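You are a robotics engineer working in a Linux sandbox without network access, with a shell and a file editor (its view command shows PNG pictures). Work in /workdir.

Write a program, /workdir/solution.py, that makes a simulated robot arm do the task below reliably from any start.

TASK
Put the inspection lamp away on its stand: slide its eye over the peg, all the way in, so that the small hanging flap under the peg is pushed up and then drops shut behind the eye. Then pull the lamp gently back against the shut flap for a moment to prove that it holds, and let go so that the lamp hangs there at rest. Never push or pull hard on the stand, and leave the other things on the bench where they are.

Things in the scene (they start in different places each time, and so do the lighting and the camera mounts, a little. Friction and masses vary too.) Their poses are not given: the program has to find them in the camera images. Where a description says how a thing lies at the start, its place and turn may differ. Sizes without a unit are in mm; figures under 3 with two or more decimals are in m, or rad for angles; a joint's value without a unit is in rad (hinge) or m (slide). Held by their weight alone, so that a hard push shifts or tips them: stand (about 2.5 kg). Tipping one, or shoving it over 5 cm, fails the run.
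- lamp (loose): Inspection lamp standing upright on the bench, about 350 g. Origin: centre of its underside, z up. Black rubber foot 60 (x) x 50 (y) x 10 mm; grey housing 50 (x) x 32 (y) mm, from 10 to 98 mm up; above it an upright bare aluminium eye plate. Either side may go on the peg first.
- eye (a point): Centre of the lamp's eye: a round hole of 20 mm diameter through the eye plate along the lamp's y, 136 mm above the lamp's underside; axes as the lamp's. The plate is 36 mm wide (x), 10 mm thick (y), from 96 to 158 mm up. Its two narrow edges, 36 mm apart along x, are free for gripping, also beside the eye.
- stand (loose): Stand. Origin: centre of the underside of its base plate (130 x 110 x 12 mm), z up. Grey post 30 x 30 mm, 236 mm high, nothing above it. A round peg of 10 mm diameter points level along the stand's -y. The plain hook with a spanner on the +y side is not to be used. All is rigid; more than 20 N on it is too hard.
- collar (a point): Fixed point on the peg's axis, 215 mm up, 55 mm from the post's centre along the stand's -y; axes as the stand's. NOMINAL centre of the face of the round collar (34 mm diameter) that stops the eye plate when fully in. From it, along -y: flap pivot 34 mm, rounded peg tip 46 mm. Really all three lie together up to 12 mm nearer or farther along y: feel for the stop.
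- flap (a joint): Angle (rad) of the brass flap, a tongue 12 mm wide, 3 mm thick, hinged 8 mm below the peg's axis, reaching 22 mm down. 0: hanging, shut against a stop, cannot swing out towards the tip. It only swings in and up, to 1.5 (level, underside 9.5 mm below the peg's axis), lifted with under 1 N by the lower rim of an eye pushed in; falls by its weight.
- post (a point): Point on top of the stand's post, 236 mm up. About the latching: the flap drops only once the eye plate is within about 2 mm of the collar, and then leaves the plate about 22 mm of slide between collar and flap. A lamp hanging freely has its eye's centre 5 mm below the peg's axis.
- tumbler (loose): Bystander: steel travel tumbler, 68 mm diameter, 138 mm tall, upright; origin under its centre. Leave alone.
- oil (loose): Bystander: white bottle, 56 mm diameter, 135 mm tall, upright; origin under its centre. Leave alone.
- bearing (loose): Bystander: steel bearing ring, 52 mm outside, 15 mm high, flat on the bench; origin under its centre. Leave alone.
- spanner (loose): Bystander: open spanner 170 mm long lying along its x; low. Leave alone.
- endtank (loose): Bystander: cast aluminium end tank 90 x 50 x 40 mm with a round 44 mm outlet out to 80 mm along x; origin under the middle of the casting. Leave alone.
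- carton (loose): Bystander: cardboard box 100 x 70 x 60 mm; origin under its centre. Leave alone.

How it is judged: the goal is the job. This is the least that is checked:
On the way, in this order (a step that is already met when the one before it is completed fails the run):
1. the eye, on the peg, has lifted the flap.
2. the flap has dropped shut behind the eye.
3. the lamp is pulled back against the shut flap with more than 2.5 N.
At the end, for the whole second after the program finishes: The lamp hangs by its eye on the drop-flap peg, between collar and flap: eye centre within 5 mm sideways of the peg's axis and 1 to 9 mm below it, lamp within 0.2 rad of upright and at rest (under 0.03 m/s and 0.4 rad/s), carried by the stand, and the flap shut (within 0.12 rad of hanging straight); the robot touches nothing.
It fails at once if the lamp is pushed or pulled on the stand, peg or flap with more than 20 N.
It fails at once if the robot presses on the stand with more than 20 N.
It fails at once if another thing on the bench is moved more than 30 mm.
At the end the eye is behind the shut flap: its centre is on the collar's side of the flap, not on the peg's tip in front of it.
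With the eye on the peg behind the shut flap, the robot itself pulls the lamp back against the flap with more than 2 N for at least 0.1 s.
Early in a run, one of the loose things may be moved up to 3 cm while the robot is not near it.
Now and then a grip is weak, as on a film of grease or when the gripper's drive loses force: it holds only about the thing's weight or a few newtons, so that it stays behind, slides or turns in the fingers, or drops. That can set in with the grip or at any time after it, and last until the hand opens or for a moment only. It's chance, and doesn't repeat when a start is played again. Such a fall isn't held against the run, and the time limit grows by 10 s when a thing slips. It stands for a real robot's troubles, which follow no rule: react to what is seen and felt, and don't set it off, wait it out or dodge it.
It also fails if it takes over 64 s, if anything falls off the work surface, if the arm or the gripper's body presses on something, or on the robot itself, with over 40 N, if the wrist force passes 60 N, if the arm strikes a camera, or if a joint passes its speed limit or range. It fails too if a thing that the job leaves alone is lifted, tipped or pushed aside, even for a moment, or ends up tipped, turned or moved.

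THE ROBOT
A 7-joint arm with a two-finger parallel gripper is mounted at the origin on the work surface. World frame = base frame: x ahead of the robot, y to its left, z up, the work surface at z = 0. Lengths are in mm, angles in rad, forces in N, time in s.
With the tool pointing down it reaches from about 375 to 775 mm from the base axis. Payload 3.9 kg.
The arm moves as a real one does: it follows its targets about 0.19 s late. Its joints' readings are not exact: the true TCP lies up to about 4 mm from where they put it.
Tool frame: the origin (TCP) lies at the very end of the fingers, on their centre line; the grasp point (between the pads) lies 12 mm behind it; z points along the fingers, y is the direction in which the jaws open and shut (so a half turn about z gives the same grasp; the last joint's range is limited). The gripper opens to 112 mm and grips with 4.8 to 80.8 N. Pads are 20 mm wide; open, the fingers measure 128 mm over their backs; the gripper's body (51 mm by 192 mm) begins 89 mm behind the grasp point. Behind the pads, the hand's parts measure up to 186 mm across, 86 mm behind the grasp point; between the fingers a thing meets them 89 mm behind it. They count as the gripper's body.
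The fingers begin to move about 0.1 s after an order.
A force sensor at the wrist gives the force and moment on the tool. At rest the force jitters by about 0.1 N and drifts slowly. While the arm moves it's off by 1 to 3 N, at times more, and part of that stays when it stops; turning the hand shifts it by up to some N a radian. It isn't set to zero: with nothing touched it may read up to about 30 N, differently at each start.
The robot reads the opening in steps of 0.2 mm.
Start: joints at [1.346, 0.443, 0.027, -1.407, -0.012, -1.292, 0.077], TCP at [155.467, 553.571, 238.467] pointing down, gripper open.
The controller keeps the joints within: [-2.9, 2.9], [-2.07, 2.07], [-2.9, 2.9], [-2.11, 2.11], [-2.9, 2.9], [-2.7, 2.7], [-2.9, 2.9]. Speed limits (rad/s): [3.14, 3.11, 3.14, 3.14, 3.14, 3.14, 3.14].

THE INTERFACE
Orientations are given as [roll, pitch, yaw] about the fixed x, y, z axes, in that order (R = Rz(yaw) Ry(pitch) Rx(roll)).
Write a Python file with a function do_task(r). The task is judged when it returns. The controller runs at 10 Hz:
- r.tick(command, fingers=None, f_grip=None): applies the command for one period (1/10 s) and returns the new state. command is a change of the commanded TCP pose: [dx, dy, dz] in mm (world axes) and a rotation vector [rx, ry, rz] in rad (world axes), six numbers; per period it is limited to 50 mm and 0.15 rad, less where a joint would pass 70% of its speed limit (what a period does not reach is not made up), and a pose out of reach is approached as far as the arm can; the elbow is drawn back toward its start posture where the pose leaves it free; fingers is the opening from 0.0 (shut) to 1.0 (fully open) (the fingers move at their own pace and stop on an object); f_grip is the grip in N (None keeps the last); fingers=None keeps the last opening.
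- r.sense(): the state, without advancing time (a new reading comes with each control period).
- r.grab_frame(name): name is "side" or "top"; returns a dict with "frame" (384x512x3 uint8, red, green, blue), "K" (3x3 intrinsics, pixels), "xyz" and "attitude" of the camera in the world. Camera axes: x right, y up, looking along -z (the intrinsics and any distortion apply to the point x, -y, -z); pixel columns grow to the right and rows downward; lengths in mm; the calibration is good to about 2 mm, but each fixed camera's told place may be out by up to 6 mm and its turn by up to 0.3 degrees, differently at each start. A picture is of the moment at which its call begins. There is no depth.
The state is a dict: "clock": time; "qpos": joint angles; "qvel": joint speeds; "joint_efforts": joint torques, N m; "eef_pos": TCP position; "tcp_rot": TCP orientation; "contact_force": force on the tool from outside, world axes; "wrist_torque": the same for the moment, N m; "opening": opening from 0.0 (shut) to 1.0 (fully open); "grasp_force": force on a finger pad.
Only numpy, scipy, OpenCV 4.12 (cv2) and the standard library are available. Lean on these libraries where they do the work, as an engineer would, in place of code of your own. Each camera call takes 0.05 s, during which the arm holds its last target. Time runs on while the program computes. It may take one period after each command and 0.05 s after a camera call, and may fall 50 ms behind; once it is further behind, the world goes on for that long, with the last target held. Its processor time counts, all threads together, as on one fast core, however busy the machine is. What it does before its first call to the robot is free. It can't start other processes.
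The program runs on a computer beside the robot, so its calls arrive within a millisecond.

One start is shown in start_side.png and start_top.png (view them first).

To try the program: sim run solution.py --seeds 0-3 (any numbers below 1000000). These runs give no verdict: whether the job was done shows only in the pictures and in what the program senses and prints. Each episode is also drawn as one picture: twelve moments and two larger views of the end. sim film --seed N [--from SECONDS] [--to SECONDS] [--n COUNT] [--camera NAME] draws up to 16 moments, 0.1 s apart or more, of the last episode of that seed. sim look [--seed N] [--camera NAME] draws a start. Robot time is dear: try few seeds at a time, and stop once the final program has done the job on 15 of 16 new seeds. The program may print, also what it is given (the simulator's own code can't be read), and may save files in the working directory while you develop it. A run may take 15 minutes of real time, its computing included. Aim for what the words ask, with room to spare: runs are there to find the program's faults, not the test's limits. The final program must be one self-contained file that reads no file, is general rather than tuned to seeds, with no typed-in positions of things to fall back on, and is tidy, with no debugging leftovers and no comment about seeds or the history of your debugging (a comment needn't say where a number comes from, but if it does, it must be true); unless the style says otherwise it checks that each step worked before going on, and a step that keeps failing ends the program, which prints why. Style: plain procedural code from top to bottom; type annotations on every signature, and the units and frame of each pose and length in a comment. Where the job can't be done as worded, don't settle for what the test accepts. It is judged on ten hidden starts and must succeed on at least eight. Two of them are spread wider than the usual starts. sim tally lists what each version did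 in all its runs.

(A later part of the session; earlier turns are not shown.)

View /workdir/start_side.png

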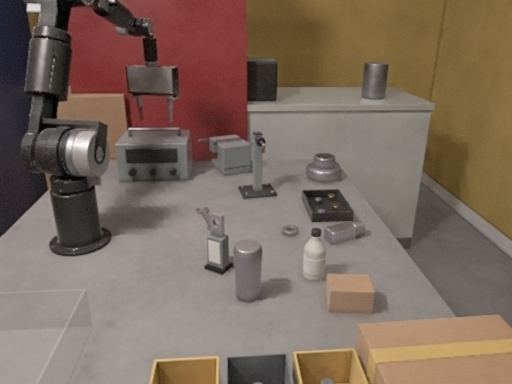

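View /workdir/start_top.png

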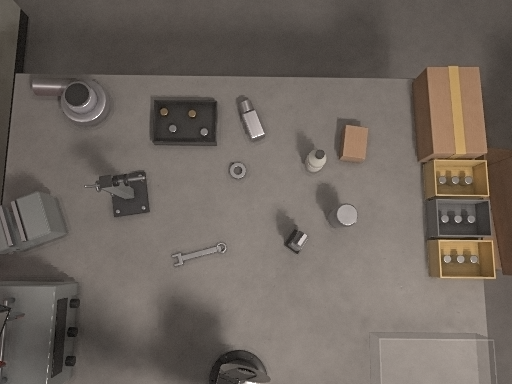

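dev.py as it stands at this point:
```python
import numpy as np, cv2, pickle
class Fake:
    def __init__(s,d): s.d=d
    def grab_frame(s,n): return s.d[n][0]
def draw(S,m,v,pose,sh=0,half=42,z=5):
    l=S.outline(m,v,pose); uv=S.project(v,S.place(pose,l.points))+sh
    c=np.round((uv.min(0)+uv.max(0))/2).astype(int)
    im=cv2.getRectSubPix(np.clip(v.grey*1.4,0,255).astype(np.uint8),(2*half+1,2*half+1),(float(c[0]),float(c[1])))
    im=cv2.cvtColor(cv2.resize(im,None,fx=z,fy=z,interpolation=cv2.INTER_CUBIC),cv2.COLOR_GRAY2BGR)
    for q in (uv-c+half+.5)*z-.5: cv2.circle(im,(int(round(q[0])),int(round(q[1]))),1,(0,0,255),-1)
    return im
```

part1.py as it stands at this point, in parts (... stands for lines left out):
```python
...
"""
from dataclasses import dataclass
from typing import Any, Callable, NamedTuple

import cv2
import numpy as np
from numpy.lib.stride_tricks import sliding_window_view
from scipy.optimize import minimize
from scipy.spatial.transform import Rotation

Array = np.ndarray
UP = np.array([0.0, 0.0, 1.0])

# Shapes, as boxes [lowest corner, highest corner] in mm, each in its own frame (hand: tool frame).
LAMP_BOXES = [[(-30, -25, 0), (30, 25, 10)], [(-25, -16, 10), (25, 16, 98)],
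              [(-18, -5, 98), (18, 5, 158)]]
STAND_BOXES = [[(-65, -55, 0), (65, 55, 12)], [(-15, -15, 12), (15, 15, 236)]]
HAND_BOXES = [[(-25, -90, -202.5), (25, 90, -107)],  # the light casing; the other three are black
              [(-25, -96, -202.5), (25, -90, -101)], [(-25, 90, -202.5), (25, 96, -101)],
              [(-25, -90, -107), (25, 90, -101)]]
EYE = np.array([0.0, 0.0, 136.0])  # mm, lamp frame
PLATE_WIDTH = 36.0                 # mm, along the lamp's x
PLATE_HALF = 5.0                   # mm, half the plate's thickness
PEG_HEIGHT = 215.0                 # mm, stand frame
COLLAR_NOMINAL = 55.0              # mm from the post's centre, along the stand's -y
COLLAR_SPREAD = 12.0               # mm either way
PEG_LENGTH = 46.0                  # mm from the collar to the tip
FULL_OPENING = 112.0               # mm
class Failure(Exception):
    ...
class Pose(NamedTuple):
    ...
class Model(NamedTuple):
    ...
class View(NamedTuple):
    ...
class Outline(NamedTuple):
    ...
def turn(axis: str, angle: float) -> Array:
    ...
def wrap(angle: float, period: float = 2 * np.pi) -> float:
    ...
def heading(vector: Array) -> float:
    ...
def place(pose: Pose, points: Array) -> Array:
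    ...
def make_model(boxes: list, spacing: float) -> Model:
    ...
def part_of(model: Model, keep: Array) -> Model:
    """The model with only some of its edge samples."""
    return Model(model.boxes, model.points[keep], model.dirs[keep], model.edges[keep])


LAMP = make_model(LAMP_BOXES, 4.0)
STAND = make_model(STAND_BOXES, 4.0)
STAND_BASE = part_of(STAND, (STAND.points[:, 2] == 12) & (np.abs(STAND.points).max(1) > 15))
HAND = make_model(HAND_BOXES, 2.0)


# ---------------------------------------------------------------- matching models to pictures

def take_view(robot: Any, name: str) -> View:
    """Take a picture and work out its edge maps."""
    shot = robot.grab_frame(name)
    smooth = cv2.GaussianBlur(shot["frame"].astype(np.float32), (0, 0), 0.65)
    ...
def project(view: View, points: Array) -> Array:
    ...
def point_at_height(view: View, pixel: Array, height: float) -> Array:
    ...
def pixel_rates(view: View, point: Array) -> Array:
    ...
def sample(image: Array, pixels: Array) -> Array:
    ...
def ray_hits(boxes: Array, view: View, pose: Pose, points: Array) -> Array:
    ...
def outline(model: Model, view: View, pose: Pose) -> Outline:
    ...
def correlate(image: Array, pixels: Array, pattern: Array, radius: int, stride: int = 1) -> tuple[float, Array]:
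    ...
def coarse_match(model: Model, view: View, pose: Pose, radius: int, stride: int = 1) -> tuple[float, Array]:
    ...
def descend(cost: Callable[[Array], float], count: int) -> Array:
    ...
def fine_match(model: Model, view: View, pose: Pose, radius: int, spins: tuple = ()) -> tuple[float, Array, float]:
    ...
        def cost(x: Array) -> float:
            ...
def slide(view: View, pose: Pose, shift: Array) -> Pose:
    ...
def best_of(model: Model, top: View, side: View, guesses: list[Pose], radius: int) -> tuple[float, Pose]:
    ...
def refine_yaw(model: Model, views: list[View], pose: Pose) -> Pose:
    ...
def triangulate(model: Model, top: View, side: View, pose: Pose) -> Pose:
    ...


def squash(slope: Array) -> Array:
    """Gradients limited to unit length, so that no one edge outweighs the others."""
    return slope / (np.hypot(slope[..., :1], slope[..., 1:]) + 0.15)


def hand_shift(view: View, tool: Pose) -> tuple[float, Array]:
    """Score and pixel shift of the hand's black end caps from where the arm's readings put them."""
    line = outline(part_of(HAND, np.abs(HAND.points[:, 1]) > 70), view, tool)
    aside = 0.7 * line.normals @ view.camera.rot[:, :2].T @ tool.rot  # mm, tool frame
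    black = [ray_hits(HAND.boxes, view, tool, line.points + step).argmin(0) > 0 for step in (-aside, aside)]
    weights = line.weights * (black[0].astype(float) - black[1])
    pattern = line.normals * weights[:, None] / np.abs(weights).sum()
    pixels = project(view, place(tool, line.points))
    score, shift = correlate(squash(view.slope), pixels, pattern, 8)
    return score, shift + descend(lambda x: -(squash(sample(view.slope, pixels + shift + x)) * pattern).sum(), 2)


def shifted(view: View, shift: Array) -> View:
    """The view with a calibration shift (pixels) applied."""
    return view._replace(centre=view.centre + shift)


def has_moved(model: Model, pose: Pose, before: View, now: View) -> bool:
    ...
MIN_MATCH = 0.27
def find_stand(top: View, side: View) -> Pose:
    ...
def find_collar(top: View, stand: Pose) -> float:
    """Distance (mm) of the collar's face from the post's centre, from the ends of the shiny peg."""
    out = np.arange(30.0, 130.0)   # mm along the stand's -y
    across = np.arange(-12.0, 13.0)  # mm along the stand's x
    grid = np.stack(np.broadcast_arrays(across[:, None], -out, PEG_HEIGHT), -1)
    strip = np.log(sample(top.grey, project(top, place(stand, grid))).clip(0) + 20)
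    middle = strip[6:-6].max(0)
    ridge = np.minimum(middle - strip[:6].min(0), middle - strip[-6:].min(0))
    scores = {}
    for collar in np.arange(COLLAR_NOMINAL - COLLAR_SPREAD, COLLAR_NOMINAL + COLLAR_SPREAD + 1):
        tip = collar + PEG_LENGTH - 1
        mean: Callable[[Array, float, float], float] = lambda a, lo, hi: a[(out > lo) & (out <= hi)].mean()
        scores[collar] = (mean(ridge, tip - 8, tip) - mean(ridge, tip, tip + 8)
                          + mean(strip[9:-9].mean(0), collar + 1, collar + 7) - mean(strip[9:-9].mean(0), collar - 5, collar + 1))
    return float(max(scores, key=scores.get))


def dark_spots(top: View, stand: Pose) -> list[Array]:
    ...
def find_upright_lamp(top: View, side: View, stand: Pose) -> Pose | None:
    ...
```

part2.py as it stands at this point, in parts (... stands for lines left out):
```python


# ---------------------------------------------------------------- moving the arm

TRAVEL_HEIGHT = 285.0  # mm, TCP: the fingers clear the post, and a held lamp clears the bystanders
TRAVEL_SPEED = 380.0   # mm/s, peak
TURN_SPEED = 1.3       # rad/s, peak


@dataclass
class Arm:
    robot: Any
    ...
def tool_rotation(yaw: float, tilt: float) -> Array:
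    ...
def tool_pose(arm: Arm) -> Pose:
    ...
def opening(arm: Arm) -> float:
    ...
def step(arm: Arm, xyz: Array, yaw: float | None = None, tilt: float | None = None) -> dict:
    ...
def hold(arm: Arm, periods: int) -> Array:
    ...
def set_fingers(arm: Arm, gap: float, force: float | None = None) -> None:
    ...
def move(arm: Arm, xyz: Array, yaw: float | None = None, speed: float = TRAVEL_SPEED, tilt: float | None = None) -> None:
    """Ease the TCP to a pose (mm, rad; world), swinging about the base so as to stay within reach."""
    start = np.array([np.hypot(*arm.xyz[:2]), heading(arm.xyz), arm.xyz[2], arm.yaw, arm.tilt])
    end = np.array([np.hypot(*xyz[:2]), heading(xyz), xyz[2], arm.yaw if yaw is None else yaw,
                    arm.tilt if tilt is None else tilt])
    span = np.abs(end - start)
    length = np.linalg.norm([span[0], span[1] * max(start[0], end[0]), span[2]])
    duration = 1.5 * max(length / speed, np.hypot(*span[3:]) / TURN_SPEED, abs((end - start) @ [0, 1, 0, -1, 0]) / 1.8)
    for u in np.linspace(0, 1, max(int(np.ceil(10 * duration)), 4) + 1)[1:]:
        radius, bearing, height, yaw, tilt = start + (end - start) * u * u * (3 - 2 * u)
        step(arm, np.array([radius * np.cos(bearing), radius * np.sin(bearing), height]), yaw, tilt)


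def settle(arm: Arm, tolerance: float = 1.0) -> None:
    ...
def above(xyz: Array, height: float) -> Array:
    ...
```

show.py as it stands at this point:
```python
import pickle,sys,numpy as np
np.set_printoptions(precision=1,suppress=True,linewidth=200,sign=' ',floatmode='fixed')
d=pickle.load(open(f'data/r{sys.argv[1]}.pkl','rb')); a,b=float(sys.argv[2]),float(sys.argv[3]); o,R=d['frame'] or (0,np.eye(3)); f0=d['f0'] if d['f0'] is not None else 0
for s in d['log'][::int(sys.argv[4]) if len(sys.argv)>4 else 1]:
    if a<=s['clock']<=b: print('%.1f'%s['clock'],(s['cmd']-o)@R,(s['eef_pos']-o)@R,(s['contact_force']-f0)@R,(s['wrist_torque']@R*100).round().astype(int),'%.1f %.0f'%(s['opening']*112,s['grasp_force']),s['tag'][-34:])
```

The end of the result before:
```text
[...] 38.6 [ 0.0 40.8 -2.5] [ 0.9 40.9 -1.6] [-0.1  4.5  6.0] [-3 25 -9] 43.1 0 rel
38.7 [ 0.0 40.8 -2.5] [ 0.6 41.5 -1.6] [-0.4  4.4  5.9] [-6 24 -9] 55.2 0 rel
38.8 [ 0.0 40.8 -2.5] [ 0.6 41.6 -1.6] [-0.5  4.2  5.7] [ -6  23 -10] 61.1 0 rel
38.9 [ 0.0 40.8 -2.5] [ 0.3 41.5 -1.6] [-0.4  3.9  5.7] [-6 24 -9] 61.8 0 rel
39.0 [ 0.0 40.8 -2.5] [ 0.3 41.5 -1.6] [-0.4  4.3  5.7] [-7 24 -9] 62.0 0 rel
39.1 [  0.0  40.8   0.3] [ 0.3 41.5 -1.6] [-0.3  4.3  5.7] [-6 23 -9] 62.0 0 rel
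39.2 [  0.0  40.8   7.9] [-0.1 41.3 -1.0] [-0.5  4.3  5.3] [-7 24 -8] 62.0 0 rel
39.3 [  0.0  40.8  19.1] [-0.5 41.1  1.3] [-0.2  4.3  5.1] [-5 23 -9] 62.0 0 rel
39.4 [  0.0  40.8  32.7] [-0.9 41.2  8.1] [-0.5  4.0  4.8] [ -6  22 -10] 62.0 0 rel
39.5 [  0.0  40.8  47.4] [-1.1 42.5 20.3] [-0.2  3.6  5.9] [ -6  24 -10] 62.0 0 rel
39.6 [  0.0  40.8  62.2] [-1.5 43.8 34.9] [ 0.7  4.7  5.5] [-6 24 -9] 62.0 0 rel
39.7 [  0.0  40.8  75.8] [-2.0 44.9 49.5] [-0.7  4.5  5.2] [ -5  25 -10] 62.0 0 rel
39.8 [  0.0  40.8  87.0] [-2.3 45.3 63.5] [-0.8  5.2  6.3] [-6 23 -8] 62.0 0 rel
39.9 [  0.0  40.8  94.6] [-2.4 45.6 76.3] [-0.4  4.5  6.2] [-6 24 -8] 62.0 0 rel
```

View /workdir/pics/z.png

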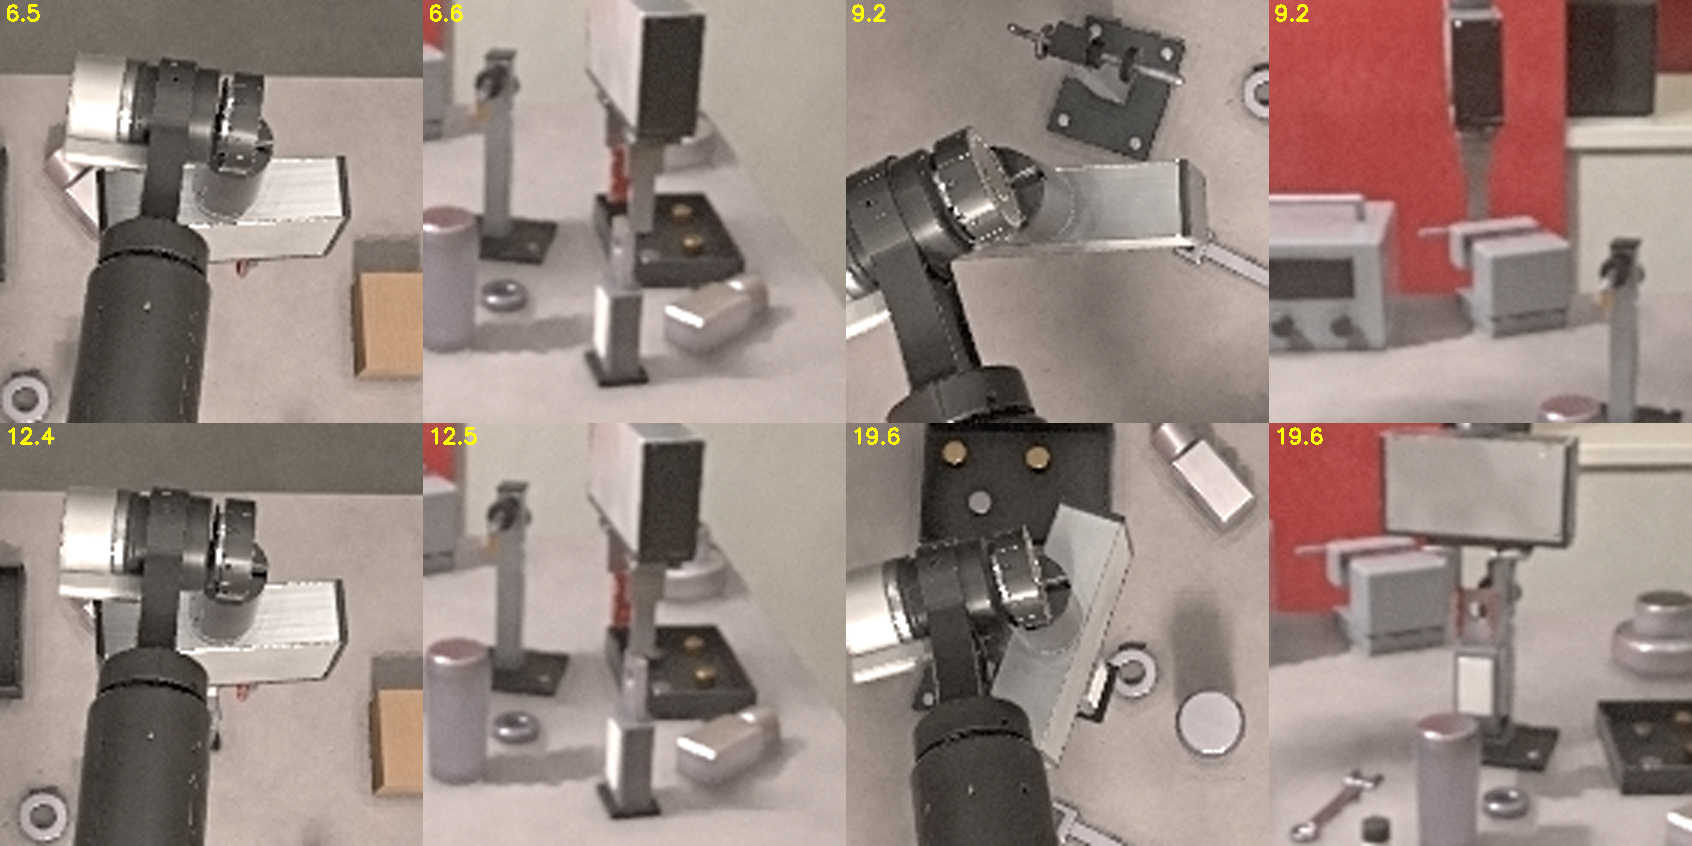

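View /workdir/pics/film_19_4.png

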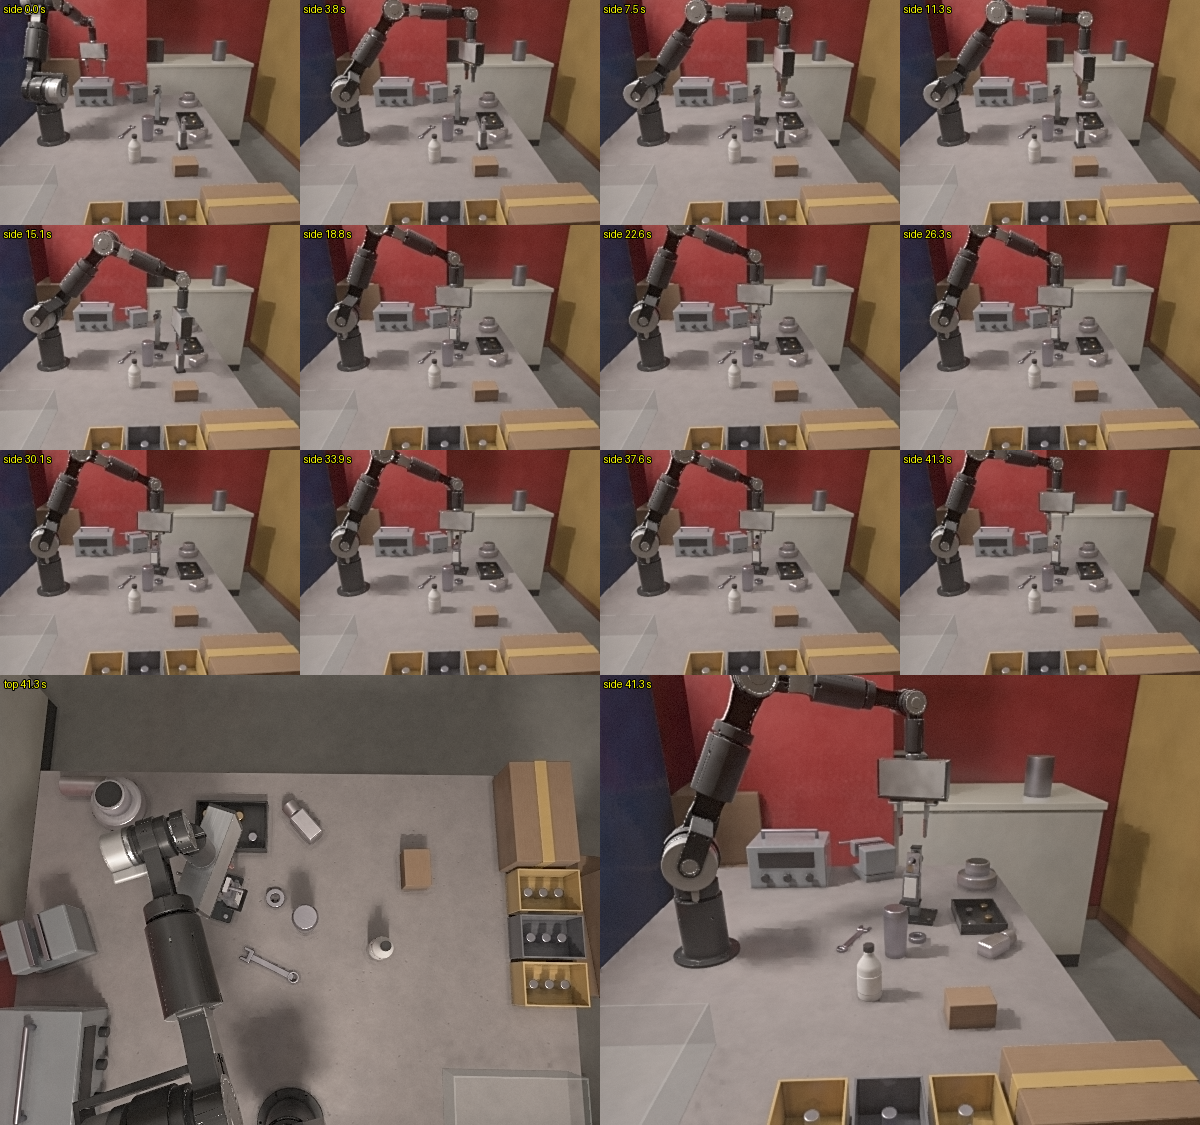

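```bash
cd /workdir; python3 show.py 3562_-352 13.2 15.6; python3 show.py 3562_-352 19 22; cat > t7.py <<'E'
import part1 as S
from dev import *
np.set_printoptions(precision=2,suppress=True,linewidth=200)
d=pickle.load(open('data/r3562_-352.pkl','rb'))
V=[S.take_view(Fake({n:[f]}),n) for n,s,f in d['shots']]
s=d['shots'][-1][1];tp=S.Pose(s['eef_pos'],S.Rotation.from_euler('xyz',s['tcp_rot']).as_matrix()); print(s['tcp_rot'])
top,side=V[-2:];a=S.hand_shift(top,tp)[1];b=S.hand_shift(side,tp)[1]
P=S.Pose(S.place(tp,[4.6,0,116]),tp.rot@S.turn('x',np.pi)@S.turn('z',-np.pi/2))
st=S.Pose(np.array([588.6,215.4,-7.3]),d['frame'][1])
T=[draw(S,S.LAMP,side,P,b,z=7),draw(S,S.HAND,side,tp,b,z=7),draw(S,S.HAND,top,tp,a,half=59,z=5),draw(S,S.STAND,V[1],st,b,z=7),draw(S,S.STAND,V[0],st,a,z=7),draw(S,S.LAMP,top,P,a,z=7)]
cv2.imwrite('pics/z.png',np.vstack([np.hstack(T[:3]),np.hstack(T[3:])]))
print(S.fine_match(S.LAMP,S.shifted(side,b),P,8),S.fine_match(S.LAMP,S.shifted(side,b),P,2))
E
python3 t7.py
```

View /workdir/pics/z.png

```text
13.2 [ 170.1 -165.7  -49.1] [ 170.9 -167.2  -27.9] [-1.0  6.1  6.3] [-3 23 -7] 62.0 0 move/step
13.3 [ 170.1 -165.7  -62.4] [ 170.8 -167.0  -38.3] [-2.4  5.9  7.2] [-3 21 -6] 62.0 0 move/step
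13.4 [ 170.1 -165.7  -72.5] [ 170.5 -166.6  -50.9] [-0.1  5.9  6.8] [-5 22 -7] 62.0 0 move/step
13.5 [ 170.1 -165.7  -76.6] [ 170.0 -165.5  -62.7] [-0.3  5.7  5.0] [-3 22 -6] 62.0 0 move/step
13.6 [ 170.1 -165.7  -76.6] [ 169.7 -164.8  -70.9] [-1.3  6.3  5.3] [-1 23 -6] 62.0 0 settle/step
13.7 [ 170.1 -165.7  -76.6] [ 169.8 -164.7  -74.6] [-0.6  5.4  5.6] [-2 22 -7] 62.0 0 settle/step
13.8 [ 170.1 -165.7  -76.6] [ 170.1 -164.7  -75.4] [-0.3  5.5  6.0] [-2 21 -6] 62.0 0 settle/step
13.9 [ 170.1 -165.7  -76.6] [ 170.2 -164.9  -75.6] [-0.5  5.5  6.0] [-2 21 -7] 62.0 0 settle/step
14.0 [ 170.1 -165.7  -76.6] [ 170.2 -165.1  -75.7] [-0.5  6.0  6.1] [-2 21 -7] 62.0 0 settle/step
14.1 [ 170.1 -165.7  -76.6] [ 170.1 -165.3  -75.8] [-0.4  5.8  6.1] [-2 21 -6] 62.0 0 settle/step
14.2 [ 170.1 -165.7  -76.6] [ 170.0 -165.5  -75.9] [-0.5  5.6  5.9] [ 0 21 -7] 62.0 0 hold/step
14.3 [ 170.1 -165.7  -76.6] [ 170.0 -165.4  -76.0] [-0.7  5.3  5.7] [-3 21 -6] 62.0 0 hold/step
14.4 [ 170.1 -165.7  -76.6] [ 169.9 -164.4  -76.2] [-0.2  5.5  6.2] [-2 21 -6] 62.0 0 close
14.5 [ 170.1 -165.7  -76.6] [ 169.8 -163.8  -76.3] [-0.8  5.7  6.1] [-3 21 -6] 54.2 0 close
14.6 [ 170.1 -165.7  -76.6] [ 169.7 -163.4  -76.4] [-0.7  5.9  6.1] [-1 22 -7] 42.4 0 close
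14.7 [ 170.1 -165.7  -76.6] [ 169.8 -164.1  -76.4] [-1.0  5.9  5.8] [30 28 -8] 35.5 60 close
14.8 [ 170.1 -165.7  -76.6] [ 169.9 -164.2  -76.5] [-1.0  6.8  8.3] [51 45 -4] 35.5 60 close
14.9 [ 170.1 -165.7  -76.6] [ 170.0 -164.3  -76.6] [-1.5  7.0  8.9] [71 56 -1] 35.5 60 close
15.0 [ 170.1 -165.7  -76.6] [ 170.0 -164.3  -76.6] [-1.5  7.4  9.8] [ 82  63   2] 35.5 60 close
15.1 [ 170.1 -165.7  -76.6] [ 170.0 -164.4  -76.6] [-1.7  7.7 10.2] [ 91  71   2] 35.5 60 close
15.2 [ 170.1 -165.7  -76.6] [ 170.0 -164.5  -76.7] [-1.8  8.2 12.5] [ 124   71    2] 35.5 60 close
15.3 [ 170.1 -165.7  -67.0] [ 170.1 -164.5  -76.7] [-1.8  8.1 14.2] [ 123   78    3] 35.5 60 lift
15.4 [ 170.1 -165.7  -42.1] [ 169.1 -165.0  -76.2] [-0.2  6.2  1.2] [ 4 15 -5] 35.5 60 lift
15.5 [ 170.1 -165.7   -8.1] [ 166.1 -167.0  -65.3] [-1.2  4.3  0.3] [-5 31 -7] 35.5 60 lift
19.0 [ -0.8 -21.4   1.5] [ -0.8 -21.3   2.4] [-0.3  4.1  3.2] [ -8  23 -10] 35.5 60 carry
19.1 [ -0.8 -21.4   1.5] [ -1.2 -21.5   1.9] [-0.1  4.2  2.9] [-8 24 -8] 35.5 60 carry
19.2 [ -0.8 -21.4   1.5] [ -1.7 -21.7   1.4] [-0.4  4.3  2.8] [-8 24 -9] 35.5 60 carry
19.3 [ -0.8 -21.4   1.5] [ -2.1 -22.0   1.0] [-0.2  4.3  3.0] [-7 23 -8] 35.5 60 carry
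19.4 [ -0.8 -21.4   1.5] [ -2.4 -22.0   0.8] [-0.7  4.1  2.8] [-8 24 -9] 35.5 60 carry
19.5 [ -0.8 -21.4   1.5] [ -1.7 -21.7   1.3] [-0.4  4.5  3.0] [-7 23 -9] 35.5 60 carry
19.7 [ -0.7 -20.2   2.4] [ -1.0 -21.2   1.9] [-0.5  4.1  2.7] [-9 25 -8] 35.5 60 x
19.8 [ -0.5 -17.2   4.7] [ -0.4 -20.4   2.4] [-0.5  3.9  2.8] [-11  25  -9] 35.5 60 x
19.9 [ -0.3 -13.2   7.7] [  0.9 -18.0   3.8] [ 0.2  4.5  2.6] [-6 20 -9] 35.5 60 x
20.0 [-0.2 -9.3 10.8] [  0.5 -15.3   6.2] [ 0.3  3.9  2.5] [-11  25  -9] 35.5 60 x
20.1 [-0.0 -6.2 13.1] [  0.4 -11.7   8.9] [-0.2  4.9  3.0] [-8 26 -8] 35.5 60 x
20.2 [ 0.0 -5.0 14.0] [ 0.3 -8.3 11.5] [-0.3  4.6  3.1] [-6 25 -9] 35.5 60 x
20.3 [ 0.0 -5.0 14.0] [ 0.2 -6.0 13.3] [-0.3  4.1  3.3] [-7 25 -9] 35.5 60 x
20.4 [ 0.0 -5.0 14.0] [ 0.1 -5.7 14.0] [ 0.1  3.0  1.9] [-43  20  -8] 35.5 60 x
20.5 [ 0.0 -5.0 14.0] [ 0.0 -5.7 14.2] [ 0.0  1.8  1.2] [-61  18  -8] 35.5 60 x
20.6 [ 0.0 -5.0 14.0] [ 0.0 -5.7 14.3] [ 0.1  1.5  0.8] [-74  19  -7] 35.5 60 x
20.7 [ 0.0 -5.0 14.0] [ 0.0 -5.6 14.3] [-0.0  0.7  0.2] [-87  17  -7] 35.5 60 x
20.8 [ 0.0 -5.0 14.0] [ 0.0 -5.6 14.4] [ 0.1  0.3  0.1] [-98  16  -7] 35.5 60 x
20.9 [ 0.0 -5.0 14.0] [ 0.0 -5.4 14.5] [-0.1 -0.3 -0.1] [-106   19   -8] 35.5 60 x
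21.0 [ 0.0 -4.5 14.0] [ 0.0 -5.3 14.5] [-0.5 -0.5  0.3] [-113   21   -7] 35.5 60 tip
21.1 [ 0.0 -4.0 14.0] [ 0.0 -5.1 14.6] [-0.6 -0.9  1.1] [-122   25   -6] 35.5 60 tip
21.2 [ 0.0 -3.5 14.0] [ 0.1 -4.9 14.7] [-0.7 -1.5  1.7] [-135   27   -7] 35.5 60 tip
21.3 [ 0.0 -3.0 14.0] [ 0.1 -4.6 14.8] [-0.9 -2.1  2.2] [-146   31   -6] 35.5 60 tip
21.4 [ 0.0 -2.5 14.0] [ 0.1 -4.4 14.9] [-1.0 -2.7  3.1] [-156   37   -6] 35.5 60 tip
21.5 [ 0.0 -2.0 14.0] [ 0.1 -4.2 15.0] [-1.4 -3.3  3.7] [-168   42   -5] 35.5 60 tip
21.6 [ 0.0 -2.0 14.0] [ 0.1 -4.0 15.1] [-1.6 -3.7  4.5] [-179   47   -5] 35.5 60 tip_hold
21.7 [ 0.0 -2.0 14.0] [ 0.1 -3.9 15.2] [-1.7 -3.7  5.1] [-182   49   -4] 35.5 60 tip_hold
21.8 [ 0.0 -2.0 14.0] [ 0.2 -3.8 15.2] [-1.7 -3.8  5.3] [-184   50   -5] 35.5 60 tip_hold
21.9 [ 0.0 -2.0 14.0] [ 0.1 -3.8 15.2] [-1.6 -4.0  5.3] [-184   50   -4] 35.5 60 tip_hold
[-3.14  0.    1.28]
(0.1579352170228958, array([3.34, 4.03]), np.float64(0.0)) (0.15392711758613586, array([-0.78,  0.88]), np.float64(0.0))
```

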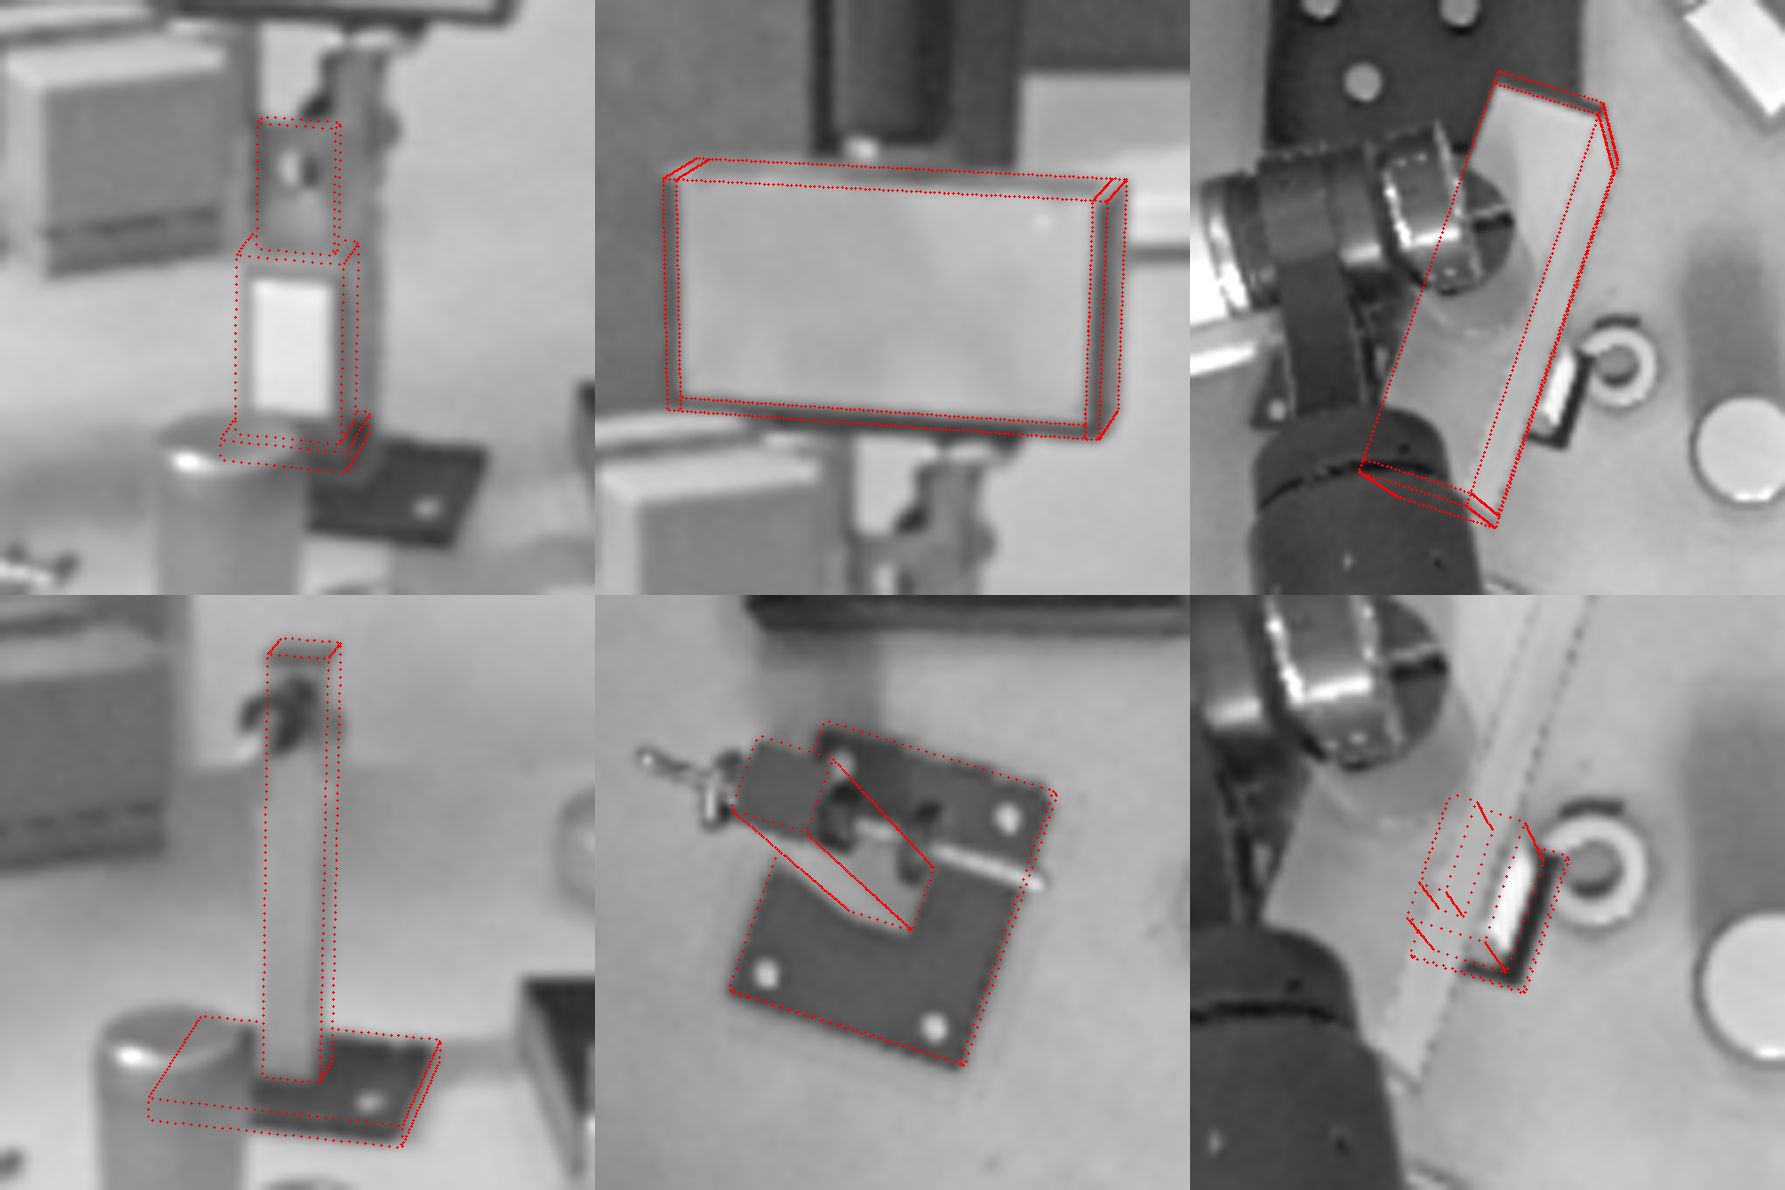

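```bash
cd /workdir; python3 - <<'E'
s=open('part1.py').read()
a=s.index('def hand_shift'); b=s.index('def shifted(')
s=s[:a]+'''def black_match(model: Model, black: tuple, view: View, pose: Pose, radius: int) -> tuple[float, Array]:
    """Score and sub-pixel shift of the borders of a model's black boxes (given by number) near a pose."""
    line = outline(model, view, pose)
    aside = 0.7 * line.normals @ view.camera.rot[:, :2].T @ pose.rot  # mm, own frame
    hits = [ray_hits(model.boxes, view, pose, line.points + offset) for offset in (-aside, aside)]
    behind, ahead = (np.isin(hit.argmin(0), black) & np.isfinite(hit.min(0)) for hit in hits)
    weights = line.weights * (behind.astype(float) - ahead)
    pattern = line.normals * weights[:, None] / np.abs(weights).sum()
    pixels = project(view, place(pose, line.points))
    score, shift = correlate(squash(view.slope), pixels, pattern, radius)
    return score, shift + descend(lambda x: -(squash(sample(view.slope, pixels + shift + x)) * pattern).sum(), 2)


def hand_shift(view: View, tool: Pose) -> Array:
    """Pixels by which the hand is seen away from where the arm's readings put it."""
    score, shift = black_match(HAND_ENDS, (1, 2, 3), view, tool, 8)
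    print('  hand %.2f'%score, shift.round(2)) #DBG
    if score < 0.1:
        raise Failure("the hand was not seen where the arm's readings put it")
    return shift


'''+s[b:]
s=s.replace('''HAND = make_model(HAND_BOXES, 2.0)
''','''HAND = make_model(HAND_BOXES, 2.0)
HAND_ENDS = part_of(HAND, np.abs(HAND.points[:, 1]) > 70)  # the wrist hides the rest from above
''')
s=s.replace("tip = collar + PEG_LENGTH - 1","tip = collar + PEG_LENGTH - 2")
open('part1.py','w').write(s)
E
cat > part3.py <<'E'


# ---------------------------------------------------------------- picking the lamp up

GRIP_FORCE = 60.0   # N
GRIP_HEIGHT = 116.0  # mm, fingertips above the lamp's underside
HIGH_GRIP = 141.0    # mm, the same where the hand's body has to stay above the stand
SET_BACK = 5.0       # mm, pads' centre behind the plate's, so that they can't meet the collar first
OPEN_GAP = 62.0      # mm
LOOK_HEIGHT = 178.0  # mm, TCP just above the standing lamp
MAX_SLIDE = 6.0      # mm, of the lamp in the fingers


class Sighting(NamedTuple):
    top: View
    side: View
    pose: Pose  # mm, world, by the cameras' own calibration


class Grip(NamedTuple):
    lamp: Pose      # mm, tool frame; the lamp's +y side goes on the peg first
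    peg_yaw: float  # rad, tool yaw at which the lamp's axes are the stand's


def step_aside(arm: Arm, bearing: float) -> tuple[View, View]:
    """Swing to a bearing (rad) about the base, out of the way, and take top and side pictures."""
    move(arm, above(arm.xyz, TRAVEL_HEIGHT))
    move(arm, turn("z", bearing) @ [420.0, 0.0, TRAVEL_HEIGHT], bearing + np.clip(arm.yaw - bearing, -2.4, 2.4))
    hold(arm, 1)
    return take_view(arm.robot, "top"), take_view(arm.robot, "side")


def calibrate(arm: Arm) -> tuple[View, Array, Array]:
    """A new side view, and the pixel shifts that bring the top and side views into line with the arm."""
    tool = tool_pose(arm)
    top, side = take_view(arm.robot, "top"), take_view(arm.robot, "side")
    return side, hand_shift(top, tool), hand_shift(side, tool)


def choose_yaws(arm: Arm, lamp: Pose, stand: Pose) -> tuple[float, float]:
    """Tool yaws (rad) for gripping and for the peg that keep the last joint in range and turn least."""
    options = [[yaw for yaw in heading(pose.rot[:, 1]) + np.pi * np.arange(-2, 3) if abs(yaw - heading(pose.xyz)) < 2.4]
               for pose in (lamp, stand)]
    return min(((grip, peg) for grip in options[0] for peg in options[1]),
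               key=lambda pair: abs(pair[0] - pair[1]) + 0.5 * abs(pair[0] - arm.yaw))


def grip_height(lamp: Pose, stand: Pose) -> float:
    """How high (mm) on the lamp the fingertips go."""
    spine = place(stand, np.outer(np.arange(-115.0, 20.0, 5.0), [0, 1, 0]))
    offsets = np.abs((spine - lamp.xyz) @ lamp.rot)
    return HIGH_GRIP if ((offsets[:, 0] < 120) & (offsets[:, 1] < 55)).any() else GRIP_HEIGHT


def close_on_plate(arm: Arm) -> None:
    """Shut the fingers and check that the plate's edges are between them."""
    set_fingers(arm, 0.0, GRIP_FORCE)
    hold(arm, 5)
    check_grip(arm)


def check_grip(arm: Arm) -> None:
    if abs(opening(arm) - PLATE_WIDTH) > 3:
        raise Failure(f"the plate is not between the fingers (opening {opening(arm):.1f} mm)")


def held_lamp(arm: Arm, grip: Grip) -> Pose:
    """Where the lamp is (mm, world) if it has not slipped."""
    tool = tool_pose(arm)
    return Pose(place(tool, grip.lamp.xyz), tool.rot @ grip.lamp.rot)


def check_carried(arm: Arm, grip: Grip, side: View, hand: Array) -> Array:
    """Check in a side view that the lamp hangs where it was gripped; returns its foot's pixel shift."""
    check_grip(arm)
    lamp = held_lamp(arm, grip)
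    score, shift = black_match(LAMP, (0,), shifted(side, hand), lamp, 18)
    slid = np.linalg.norm(shift) / np.linalg.norm(pixel_rates(side, lamp.xyz)[:, 2])
    print('  foot %.2f'%score, shift.round(2), 'slid %.1f'%slid) #DBG
    if score < 0.15 or slid > MAX_SLIDE:
        raise Failure("the lamp has slid in the fingers")
    return hand + shift


def pick_up(arm: Arm, seen: Sighting, stand: Pose) -> Grip:
    """Grip the standing lamp by the edges of its plate, looking again if it is moved meanwhile."""
    for _ in range(3):
        yaw, peg_yaw = choose_yaws(arm, seen.pose, stand)
        move(arm, above(arm.xyz, TRAVEL_HEIGHT))
        move(arm, above(seen.pose.xyz, TRAVEL_HEIGHT), yaw)
        move(arm, above(seen.pose.xyz, LOOK_HEIGHT))
        settle(arm, 2.0)
        side, top_shift, side_shift = calibrate(arm)
        if not has_moved(LAMP, seen.pose, seen.side, side):
            break
        print("the lamp has been moved: looking again")
        top, side = step_aside(arm, heading(seen.pose.xyz) + 0.55)
        pose = find_upright_lamp(top, side, stand)
        if pose is None:
            raise Failure("the lamp was not found again")
        seen = Sighting(top, side, pose)
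    else:
        raise Failure("the lamp keeps moving")

    lamp = triangulate(LAMP, shifted(seen.top, top_shift), shifted(seen.side, side_shift), seen.pose)
    print('  lamp', seen.pose.xyz.round(1), lamp.xyz.round(1), 'yaws %.2f %.2f'%(yaw,peg_yaw)) #DBG
    lamp = Pose(lamp.xyz, turn("z", yaw - peg_yaw) @ stand.rot)
    target = place(lamp, [0.0, -SET_BACK, grip_height(lamp, stand)])
    move(arm, above(target, LOOK_HEIGHT - 8))
    move(arm, target, speed=150.0)
    settle(arm)
    close_on_plate(arm)
    tool = tool_pose(arm)
    return Grip(Pose((lamp.xyz - tool.xyz) @ tool.rot * [1, 0, 1], tool_rotation(yaw, 0.0).T @ lamp.rot), peg_yaw)


def lift(arm: Arm, grip: Grip) -> None:
    """Raise the lamp off the bench, check that it came along, and go on up to the travel height."""
    move(arm, arm.xyz + 25 * UP, speed=80.0)
    hold(arm, 3)
    check_grip(arm)
    move(arm, above(arm.xyz, TRAVEL_HEIGHT + grip.lamp.xyz[2] - GRIP_HEIGHT), speed=CARRY_SPEED)
    hold(arm, 3)
    side = take_view(arm.robot, "side")
    check_carried(arm, grip, side, hand_shift(side, tool_pose(arm)))


# ---------------------------------------------------------------- onto the peg
# The "peg frame" has the stand's axes and holds TCP positions (mm): its origin is where the TCP is
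# when the eye is centred on the peg's axis and the plate's leading face is level with the tip.

CARRY_SPEED = 330.0  # mm/s, peak
SENSOR_LEVER = 0.205  # m, from the wrist sensor down to the eye
CLEARANCE = 5.0      # mm, the eye's radius less the peg's
RIDE = -3.5          # mm, peg frame z: midway between meeting the peg above and the lifted flap below
FLAP_STOP = 23.5     # mm, peg frame y at which the plate's back meets the shut flap


def wrench(state: dict) -> Array:
    """Force (N, world) on the eye, not zeroed. The level part comes from the far quieter moment."""
    moment = state["wrist_torque"]
    return np.array([-moment[1] / SENSOR_LEVER, moment[0] / SENSOR_LEVER, state["contact_force"][2]])


def tare(arm: Arm) -> Array:
    """The reading (N, world) with the lamp held and touching nothing."""
    return np.mean([wrench(step(arm, arm.xyz)) for _ in range(3)], axis=0)


def in_frame(arm: Arm, peg: Pose) -> Array:
    """The TCP's position (mm) in the peg frame."""
    return (tool_pose(arm).xyz - peg.xyz) @ peg.rot


def carry_to_peg(arm: Arm, grip: Grip, seen: Sighting) -> tuple[Sighting, Pose]:
    """Bring the lamp in front of the peg; returns the stand's latest sighting and the peg frame."""
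    eye = tool_rotation(grip.peg_yaw, 0.0) @ place(grip.lamp, EYE)  # mm, from the TCP, world axes
    height = arm.xyz[2]
    for _ in range(3):
        front = -(COLLAR_NOMINAL + PEG_LENGTH + 75)  # mm, stand frame y
        across, depth, _ = (arm.xyz - seen.pose.xyz) @ seen.pose.rot
        if depth > front + 10:
            move(arm, above(place(seen.pose, [across, front, 0.0]), height), speed=CARRY_SPEED)
        move(arm, above(place(seen.pose, [0.0, front, 0.0]), height), grip.peg_yaw, CARRY_SPEED)
        settle(arm, 2.0)
        side, top_shift, hand = calibrate(arm)
        foot = check_carried(arm, grip, side, hand)
        if not has_moved(STAND, seen.pose, seen.side, side):
            break
        print("the stand has been moved: looking again")
        top, side = step_aside(arm, heading(seen.pose.xyz) - 0.75)
        seen = Sighting(top, side, find_stand(top, side))
    else:
        raise Failure("the stand keeps moving")

    # The eye is midway between the hand's body and the foot, and slides with the foot.
    side_shift = np.array([(hand[0] + foot[0]) / 2, foot[1]])
    stand = triangulate(STAND, shifted(seen.top, top_shift), shifted(seen.side, side_shift), seen.pose)
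    collar = find_collar(seen.top, slide(seen.top, seen.pose, fine_match(STAND, seen.top, seen.pose, 3)[1]))
    print('  stand', seen.pose.xyz.round(1), stand.xyz.round(1), '%.2f'%heading(stand.rot[:,0]), collar) #DBG
    return seen, Pose(place(stand, [0.0, -(collar + PEG_LENGTH + PLATE_HALF), PEG_HEIGHT]) - eye, stand.rot)


def touch(arm: Arm, peg: Pose, zero: Array, direction: Array, speed: float, travel: float, force: float) -> Array | None:
    """Creep (mm/s) along a peg-frame direction until it is resisted with `force` (N).

    Returns the TCP's position there (mm, peg frame), or None if nothing is met within `travel` mm.
    """
    start, way = tool_pose(arm).xyz, peg.rot @ direction
    for _ in range(int(10 * (travel + 6) / speed)):
        state = step(arm, arm.xyz + way * speed / 10)
        check_grip(arm)
        if (zero - wrench(state)) @ way > force:
            step(arm, arm.xyz - way * ((arm.xyz - state["eef_pos"]) @ way))
            return (state["eef_pos"] - peg.xyz) @ peg.rot
        if (state["eef_pos"] - start) @ way > travel:
            break
    return None


def feel_tip(arm: Arm, peg: Pose, camera: Array) -> Pose:
    """Touch the peg's tip with the plate above the eye; returns the corrected peg frame.

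    What is left wrong after the side view lies along its line of sight from `camera` (mm, world).
    """
    move(arm, above(place(peg, [0.0, -21.0, 0.0]), arm.xyz[2]), speed=150.0)
    move(arm, place(peg, [0.0, -21.0, -14.0]), speed=200.0)
    move(arm, place(peg, [0.0, -10.0, -15.5]), speed=50.0)
    hold(arm, 1)
    contact = touch(arm, peg, tare(arm), np.array([0, 1, 0]), 9.0, 20.0, 0.6)
    print('  tip', contact) #DBG
    if contact is None:
        raise Failure("the peg's tip was not felt")
    sight = (peg.xyz - camera) @ peg.rot
    return Pose(place(peg, sight * contact[1] / sight[1]), peg.rot)


def thread(arm: Arm, peg: Pose) -> tuple[Pose, Array]:
    """Put the eye over the tip and feel its rim; returns the centred peg frame and the sensor's zero."""
    move(arm, place(peg, [0.0, -5.0, -15.5]), speed=50.0)
    move(arm, place(peg, [0.0, -4.0, -1.0]), speed=50.0)
    settle(arm, 1.5)
    zero = tare(arm)
    if touch(arm, peg, zero, np.array([0, 1, 0]), 12.0, 4.0 - in_frame(arm, peg)[1], 2.0) is not None:
        raise Failure("the tip did not enter the eye")
    move(arm, place(peg, [0.0, 7.0, -1.0]))
    rim = []
    for direction, force in (([1, 0, 0], 0.5), ([-1, 0, 0], 0.5), ([0, 0, -1], 1.2)):
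        if len(rim) == 2:
            move(arm, place(peg, [(rim[0][0] + rim[1][0]) / 2, 7.0, -1.0]), speed=30.0)
        contact = touch(arm, peg, zero, np.array(direction), 7.0, 13.0, force)
        if contact is None:
            raise Failure("the peg was not felt in the eye")
        rim.append(contact)
    rim = np.array(rim)[:, ::2]
    fit = least_squares(lambda c: np.linalg.norm(rim - c, axis=1) - CLEARANCE, rim[2] + [0, CLEARANCE])
    print('  rim', rim.round(1).tolist(), fit.x.round(1), fit.fun.round(1)) #DBG
    if np.abs(fit.fun).max() > 1.5:
        raise Failure("the eye's rim did not feel as it should")
    return Pose(place(peg, [fit.x[0], 0.0, fit.x[1]]), peg.rot), zero


def glide(arm: Arm, peg: Pose, zero: Array, sign: int, stop: float, force: float) -> bool:
    """Slide the eye along the peg (`sign` +1 inwards), giving way sideways, up to a stop expected at
    peg frame y = `stop` (mm). Returns whether it was pressed there with `force` (N) for a moment."""
    command = (arm.xyz - peg.xyz) @ peg.rot
    give, pressed = np.zeros(3), 0
    for _ in range(90):
        check_grip(arm)
        felt = (wrench(arm.robot.sense()) - zero) @ peg.rot
        remaining = sign * (stop - in_frame(arm, peg)[1])
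        load = -sign * felt[1]
        pressed = pressed + 1 if load > force and remaining < 2 else 0
        if pressed == 4:
            return True
        if remaining < -5 or (remaining >= 2 and load > 5) or np.linalg.norm(felt) > 12:
            return False
        give = np.clip(give + 0.12 * (felt - np.clip(felt, -0.6, 0.6)), -2.5, 2.5)
        speed = np.clip(2.0 * (remaining - 2), 4.0, 14.0) if remaining > 2 else np.clip(2.0 * (force + 0.5 - load), -4.0, 4.0)
        command = np.array([give[0], command[1] + sign * speed / 10, RIDE + give[2]])
        step(arm, place(peg, command))
    return False


def latch(arm: Arm, peg: Pose, zero: Array) -> None:
    """Push the eye in to the collar, then pull it back against the flap that has dropped behind it."""
    move(arm, place(peg, [0.0, in_frame(arm, peg)[1], RIDE]))
    if not glide(arm, peg, zero, 1, PEG_LENGTH, 2.0):
        raise Failure("the collar was not felt")
    print('  collar', in_frame(arm, peg).round(1), ((wrench(arm.robot.sense())-zero)@peg.rot).round(1)) #DBG
    if not glide(arm, peg, zero, -1, FLAP_STOP, 4.0):
        raise Failure("the flap did not take the pull")
    print('  flap', in_frame(arm, peg).round(1), ((wrench(arm.robot.sense())-zero)@peg.rot).round(1)) #DBG


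def release(arm: Arm, peg: Pose, zero: Array) -> None:
    """Lower the lamp onto the peg between collar and flap, and let go without setting it swinging."""
    middle = (FLAP_STOP + PEG_LENGTH) / 2
    move(arm, place(peg, [0.0, middle, RIDE]), speed=25.0)
    hold(arm, 2)
    touch(arm, peg, zero, np.array([0, 0, -1]), 5.0, 3.0, 1.5)
    set_fingers(arm, PLATE_WIDTH + 2.0)
    hold(arm, 6)
    set_fingers(arm, OPEN_GAP)
    hold(arm, 3)
    move(arm, above(arm.xyz, TRAVEL_HEIGHT), speed=200.0)


def do_task(r: Any) -> None:
    state = r.sense()
    arm = Arm(r, np.array(state["eef_pos"]), float(state["tcp_rot"][2]))
    top, side = take_view(r, "top"), take_view(r, "side")
    stand = Sighting(top, side, find_stand(top, side))
    lamp = Sighting(top, side, find_upright_lamp(top, side, stand.pose))
    set_fingers(arm, OPEN_GAP)
    grip = pick_up(arm, lamp, stand.pose)
    lift(arm, grip)
    stand, peg = carry_to_peg(arm, grip, stand)
    r.frame = tuple(peg) #DBG
    peg = feel_tip(arm, peg, side.camera.xyz)
    r.frame = tuple(peg) #DBG
    peg, zero = thread(arm, peg)
    r.frame = tuple(peg); r.f0 = zero #DBG
    latch(arm, peg, zero)
    release(arm, peg, zero)
    for _ in range(6): hold(arm,1); take_view(r,'side')
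E
sed -i 's/import minimize/import least_squares, minimize/' part1.py
sed -i 's/TRAVEL_SPEED = 380.0/TRAVEL_SPEED = 500.0/' part2.py
python3 - <<'E'
s=open('part2.py').read()
s=s.replace("    for u in np.linspace(0, 1, max(int(np.ceil(10 * duration)), 4) + 1)[1:]:","    if duration < 0.001:\n        return\n    for u in np.linspace(0, 1, max(int(np.ceil(10 * duration)), 3) + 1)[1:]:")
open('part2.py','w').write(s)
s=open('show.py').read()
s=s.replace("(s['contact_force']-f0)@R,(s['wrist_torque']@R*100).round().astype(int)","(np.array([-s['wrist_torque'][1]/.205,s['wrist_torque'][0]/.205,s['contact_force'][2]])-f0)@R,s['contact_force']@R").replace("s['tag'][-34:]","s['tag'].replace('/step','')[-34:]")
open('show.py','w').write(s)
E
cat > mk.sh <<'E'
cat part1.py part2.py part3.py harness.py $1 > devrun.py
cat part1.py part2.py part3.py | grep -v '#DBG' > solution.py
E
sh mk.sh; sim run devrun.py --seeds 4-6
```

```text
seed 4: ran (15.78 s, 0.43 s of it while the program computed)
  peaks (forces smoothed over 0.04 s; joint_speed as a share of its limit): {'wrist_N': 4.83, 'joint_speed': 0.29}
  printed:
      hand 0.44 [1.76 2.13]
      hand 0.36 [-0.86 -1.25]
    the lamp has been moved: looking again
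      hand 0.42 [1.69 2.14]
      hand 0.36 [-0.76 -0.79]
      lamp [ 671.6 -101.1    0. ] [676.7 -97.   -5. ] yaws 0.09 1.28
      hand 0.35 [-0.57 -1.27]
      foot 0.28 [14.26 -4.88] slid 45.6
    Traceback (most recent call last):
      File "/workdir/devrun.py", line 772, in do_task
        try: _do(w)
             ~~~^^^
      File "/workdir/devrun.py", line 745, in do_task
        lift(arm, grip)
        ~~~~^^^^^^^^^^^
      File "/workdir/devrun.py", line 573, in lift
        check_carried(arm, grip, side, hand_shift(side, tool_pose(arm)))
        ~~~~~~~~~~~~~^^^^^^^^^^^^^^^^^^^^^^^^^^^^^^^^^^^^^^^^^^^^^^^^^^^
      File "/workdir/devrun.py", line 529, in check_carried
        raise Failure("the lamp has slid in the fingers")
    program.Failure: the lamp has slid in the fingers
    
    END t=14.5
    log 3562_-352
seed 5: ran (39.78 s, 0.43 s of it while the program computed)
  peaks (forces smoothed over 0.04 s; joint_speed as a share of its limit): {'wrist_N': 10.7, 'joint_speed': 0.28}
  printed:
      hand 0.23 [1.24 0.75]
      hand 0.40 [-1.08 -3.29]
    the lamp has been moved: looking again
      hand 0.29 [1.5  0.88]
      hand 0.41 [-0.81 -3.23]
      lamp [ 601.8 -315.1    0. ] [ 605.  -311.7   -8. ] yaws 0.47 1.41
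      hand 0.44 [-1.13 -3.78]
      foot 0.46 [ 1.02 -0.3 ] slid 2.7
      hand 0.36 [ 0.3  -0.74]
      hand 0.37 [-1.72 -2.25]
      foot 0.42 [ 0.17 -1.23] slid 4.3
      stand [483.5 356.5   0. ] [480.1 355.4 -10.9] -0.16 44.0
      tip [  0.12467573   2.11328816 -14.87349724]
      rim [[5.3, -0.4], [2.3, -2.1], [3.8, -1.9]] [1.4 2.7] [-0.1 -0.1  0.1]
      collar [-0.3 45.5 -3. ] [-0.5 -5.1  1.9]
      flap [ 0.3 23.2 -1.8] [ 0.5  5.8 -1.2]
    END t=38.5
    log 3651_-103
seed 6: ran (24.42 s, 0.57 s of it while the program computed)
  peaks (forces smoothed over 0.04 s; joint_speed as a share of its limit): {'wrist_N': 19.01, 'joint_speed': 0.45}
  printed:
      hand 0.22 [ 3.82 -1.81]
      hand 0.34 [-0.37 -2.34]
    the lamp has been moved: looking again
      hand 0.36 [0.74 1.4 ]
      hand 0.30 [-0.48 -2.1 ]
      lamp [ 582.9 -108.1    0. ] [ 589.4 -106.6   -1.6] yaws -0.82 -1.66
      hand 0.30 [-0.25 -2.18]
      foot 0.48 [-0.18  0.58] slid 1.8
      hand 0.47 [1.41 1.28]
      hand 0.41 [-0.23 -1.77]
      foot 0.43 [0.9  0.33] slid 3.0
      stand [445.4 166.    0. ] [448.  170.   -3.6] -0.09 63.0
      tip [ -0.80478987  -5.58823763 -15.54062273]
      rim [[2.8, -0.1], [2.9, -0.6], [4.9, -2.3]] [7.2 2.1] [-0.   0.1 -0. ]
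    Traceback (most recent call last):
      File "/workdir/devrun.py", line 772, in do_task
        try: _do(w)
             ~~~^^^
      File "/workdir/devrun.py", line 752, in do_task
        latch(arm, peg, zero)
        ~~~~~^^^^^^^^^^^^^^^^
      File "/workdir/devrun.py", line 717, in latch
        raise Failure("the collar was not felt")
    program.Failure: the collar was not felt
    
    END t=23.1
    log 3923_-363
seed 4 drawn, picture: /workdir/pics/film_22_4.png
seed 5 drawn, picture: /workdir/pics/film_22_5.png
seed 6 drawn, picture: /workdir/pics/film_22_6.png
3 run
```

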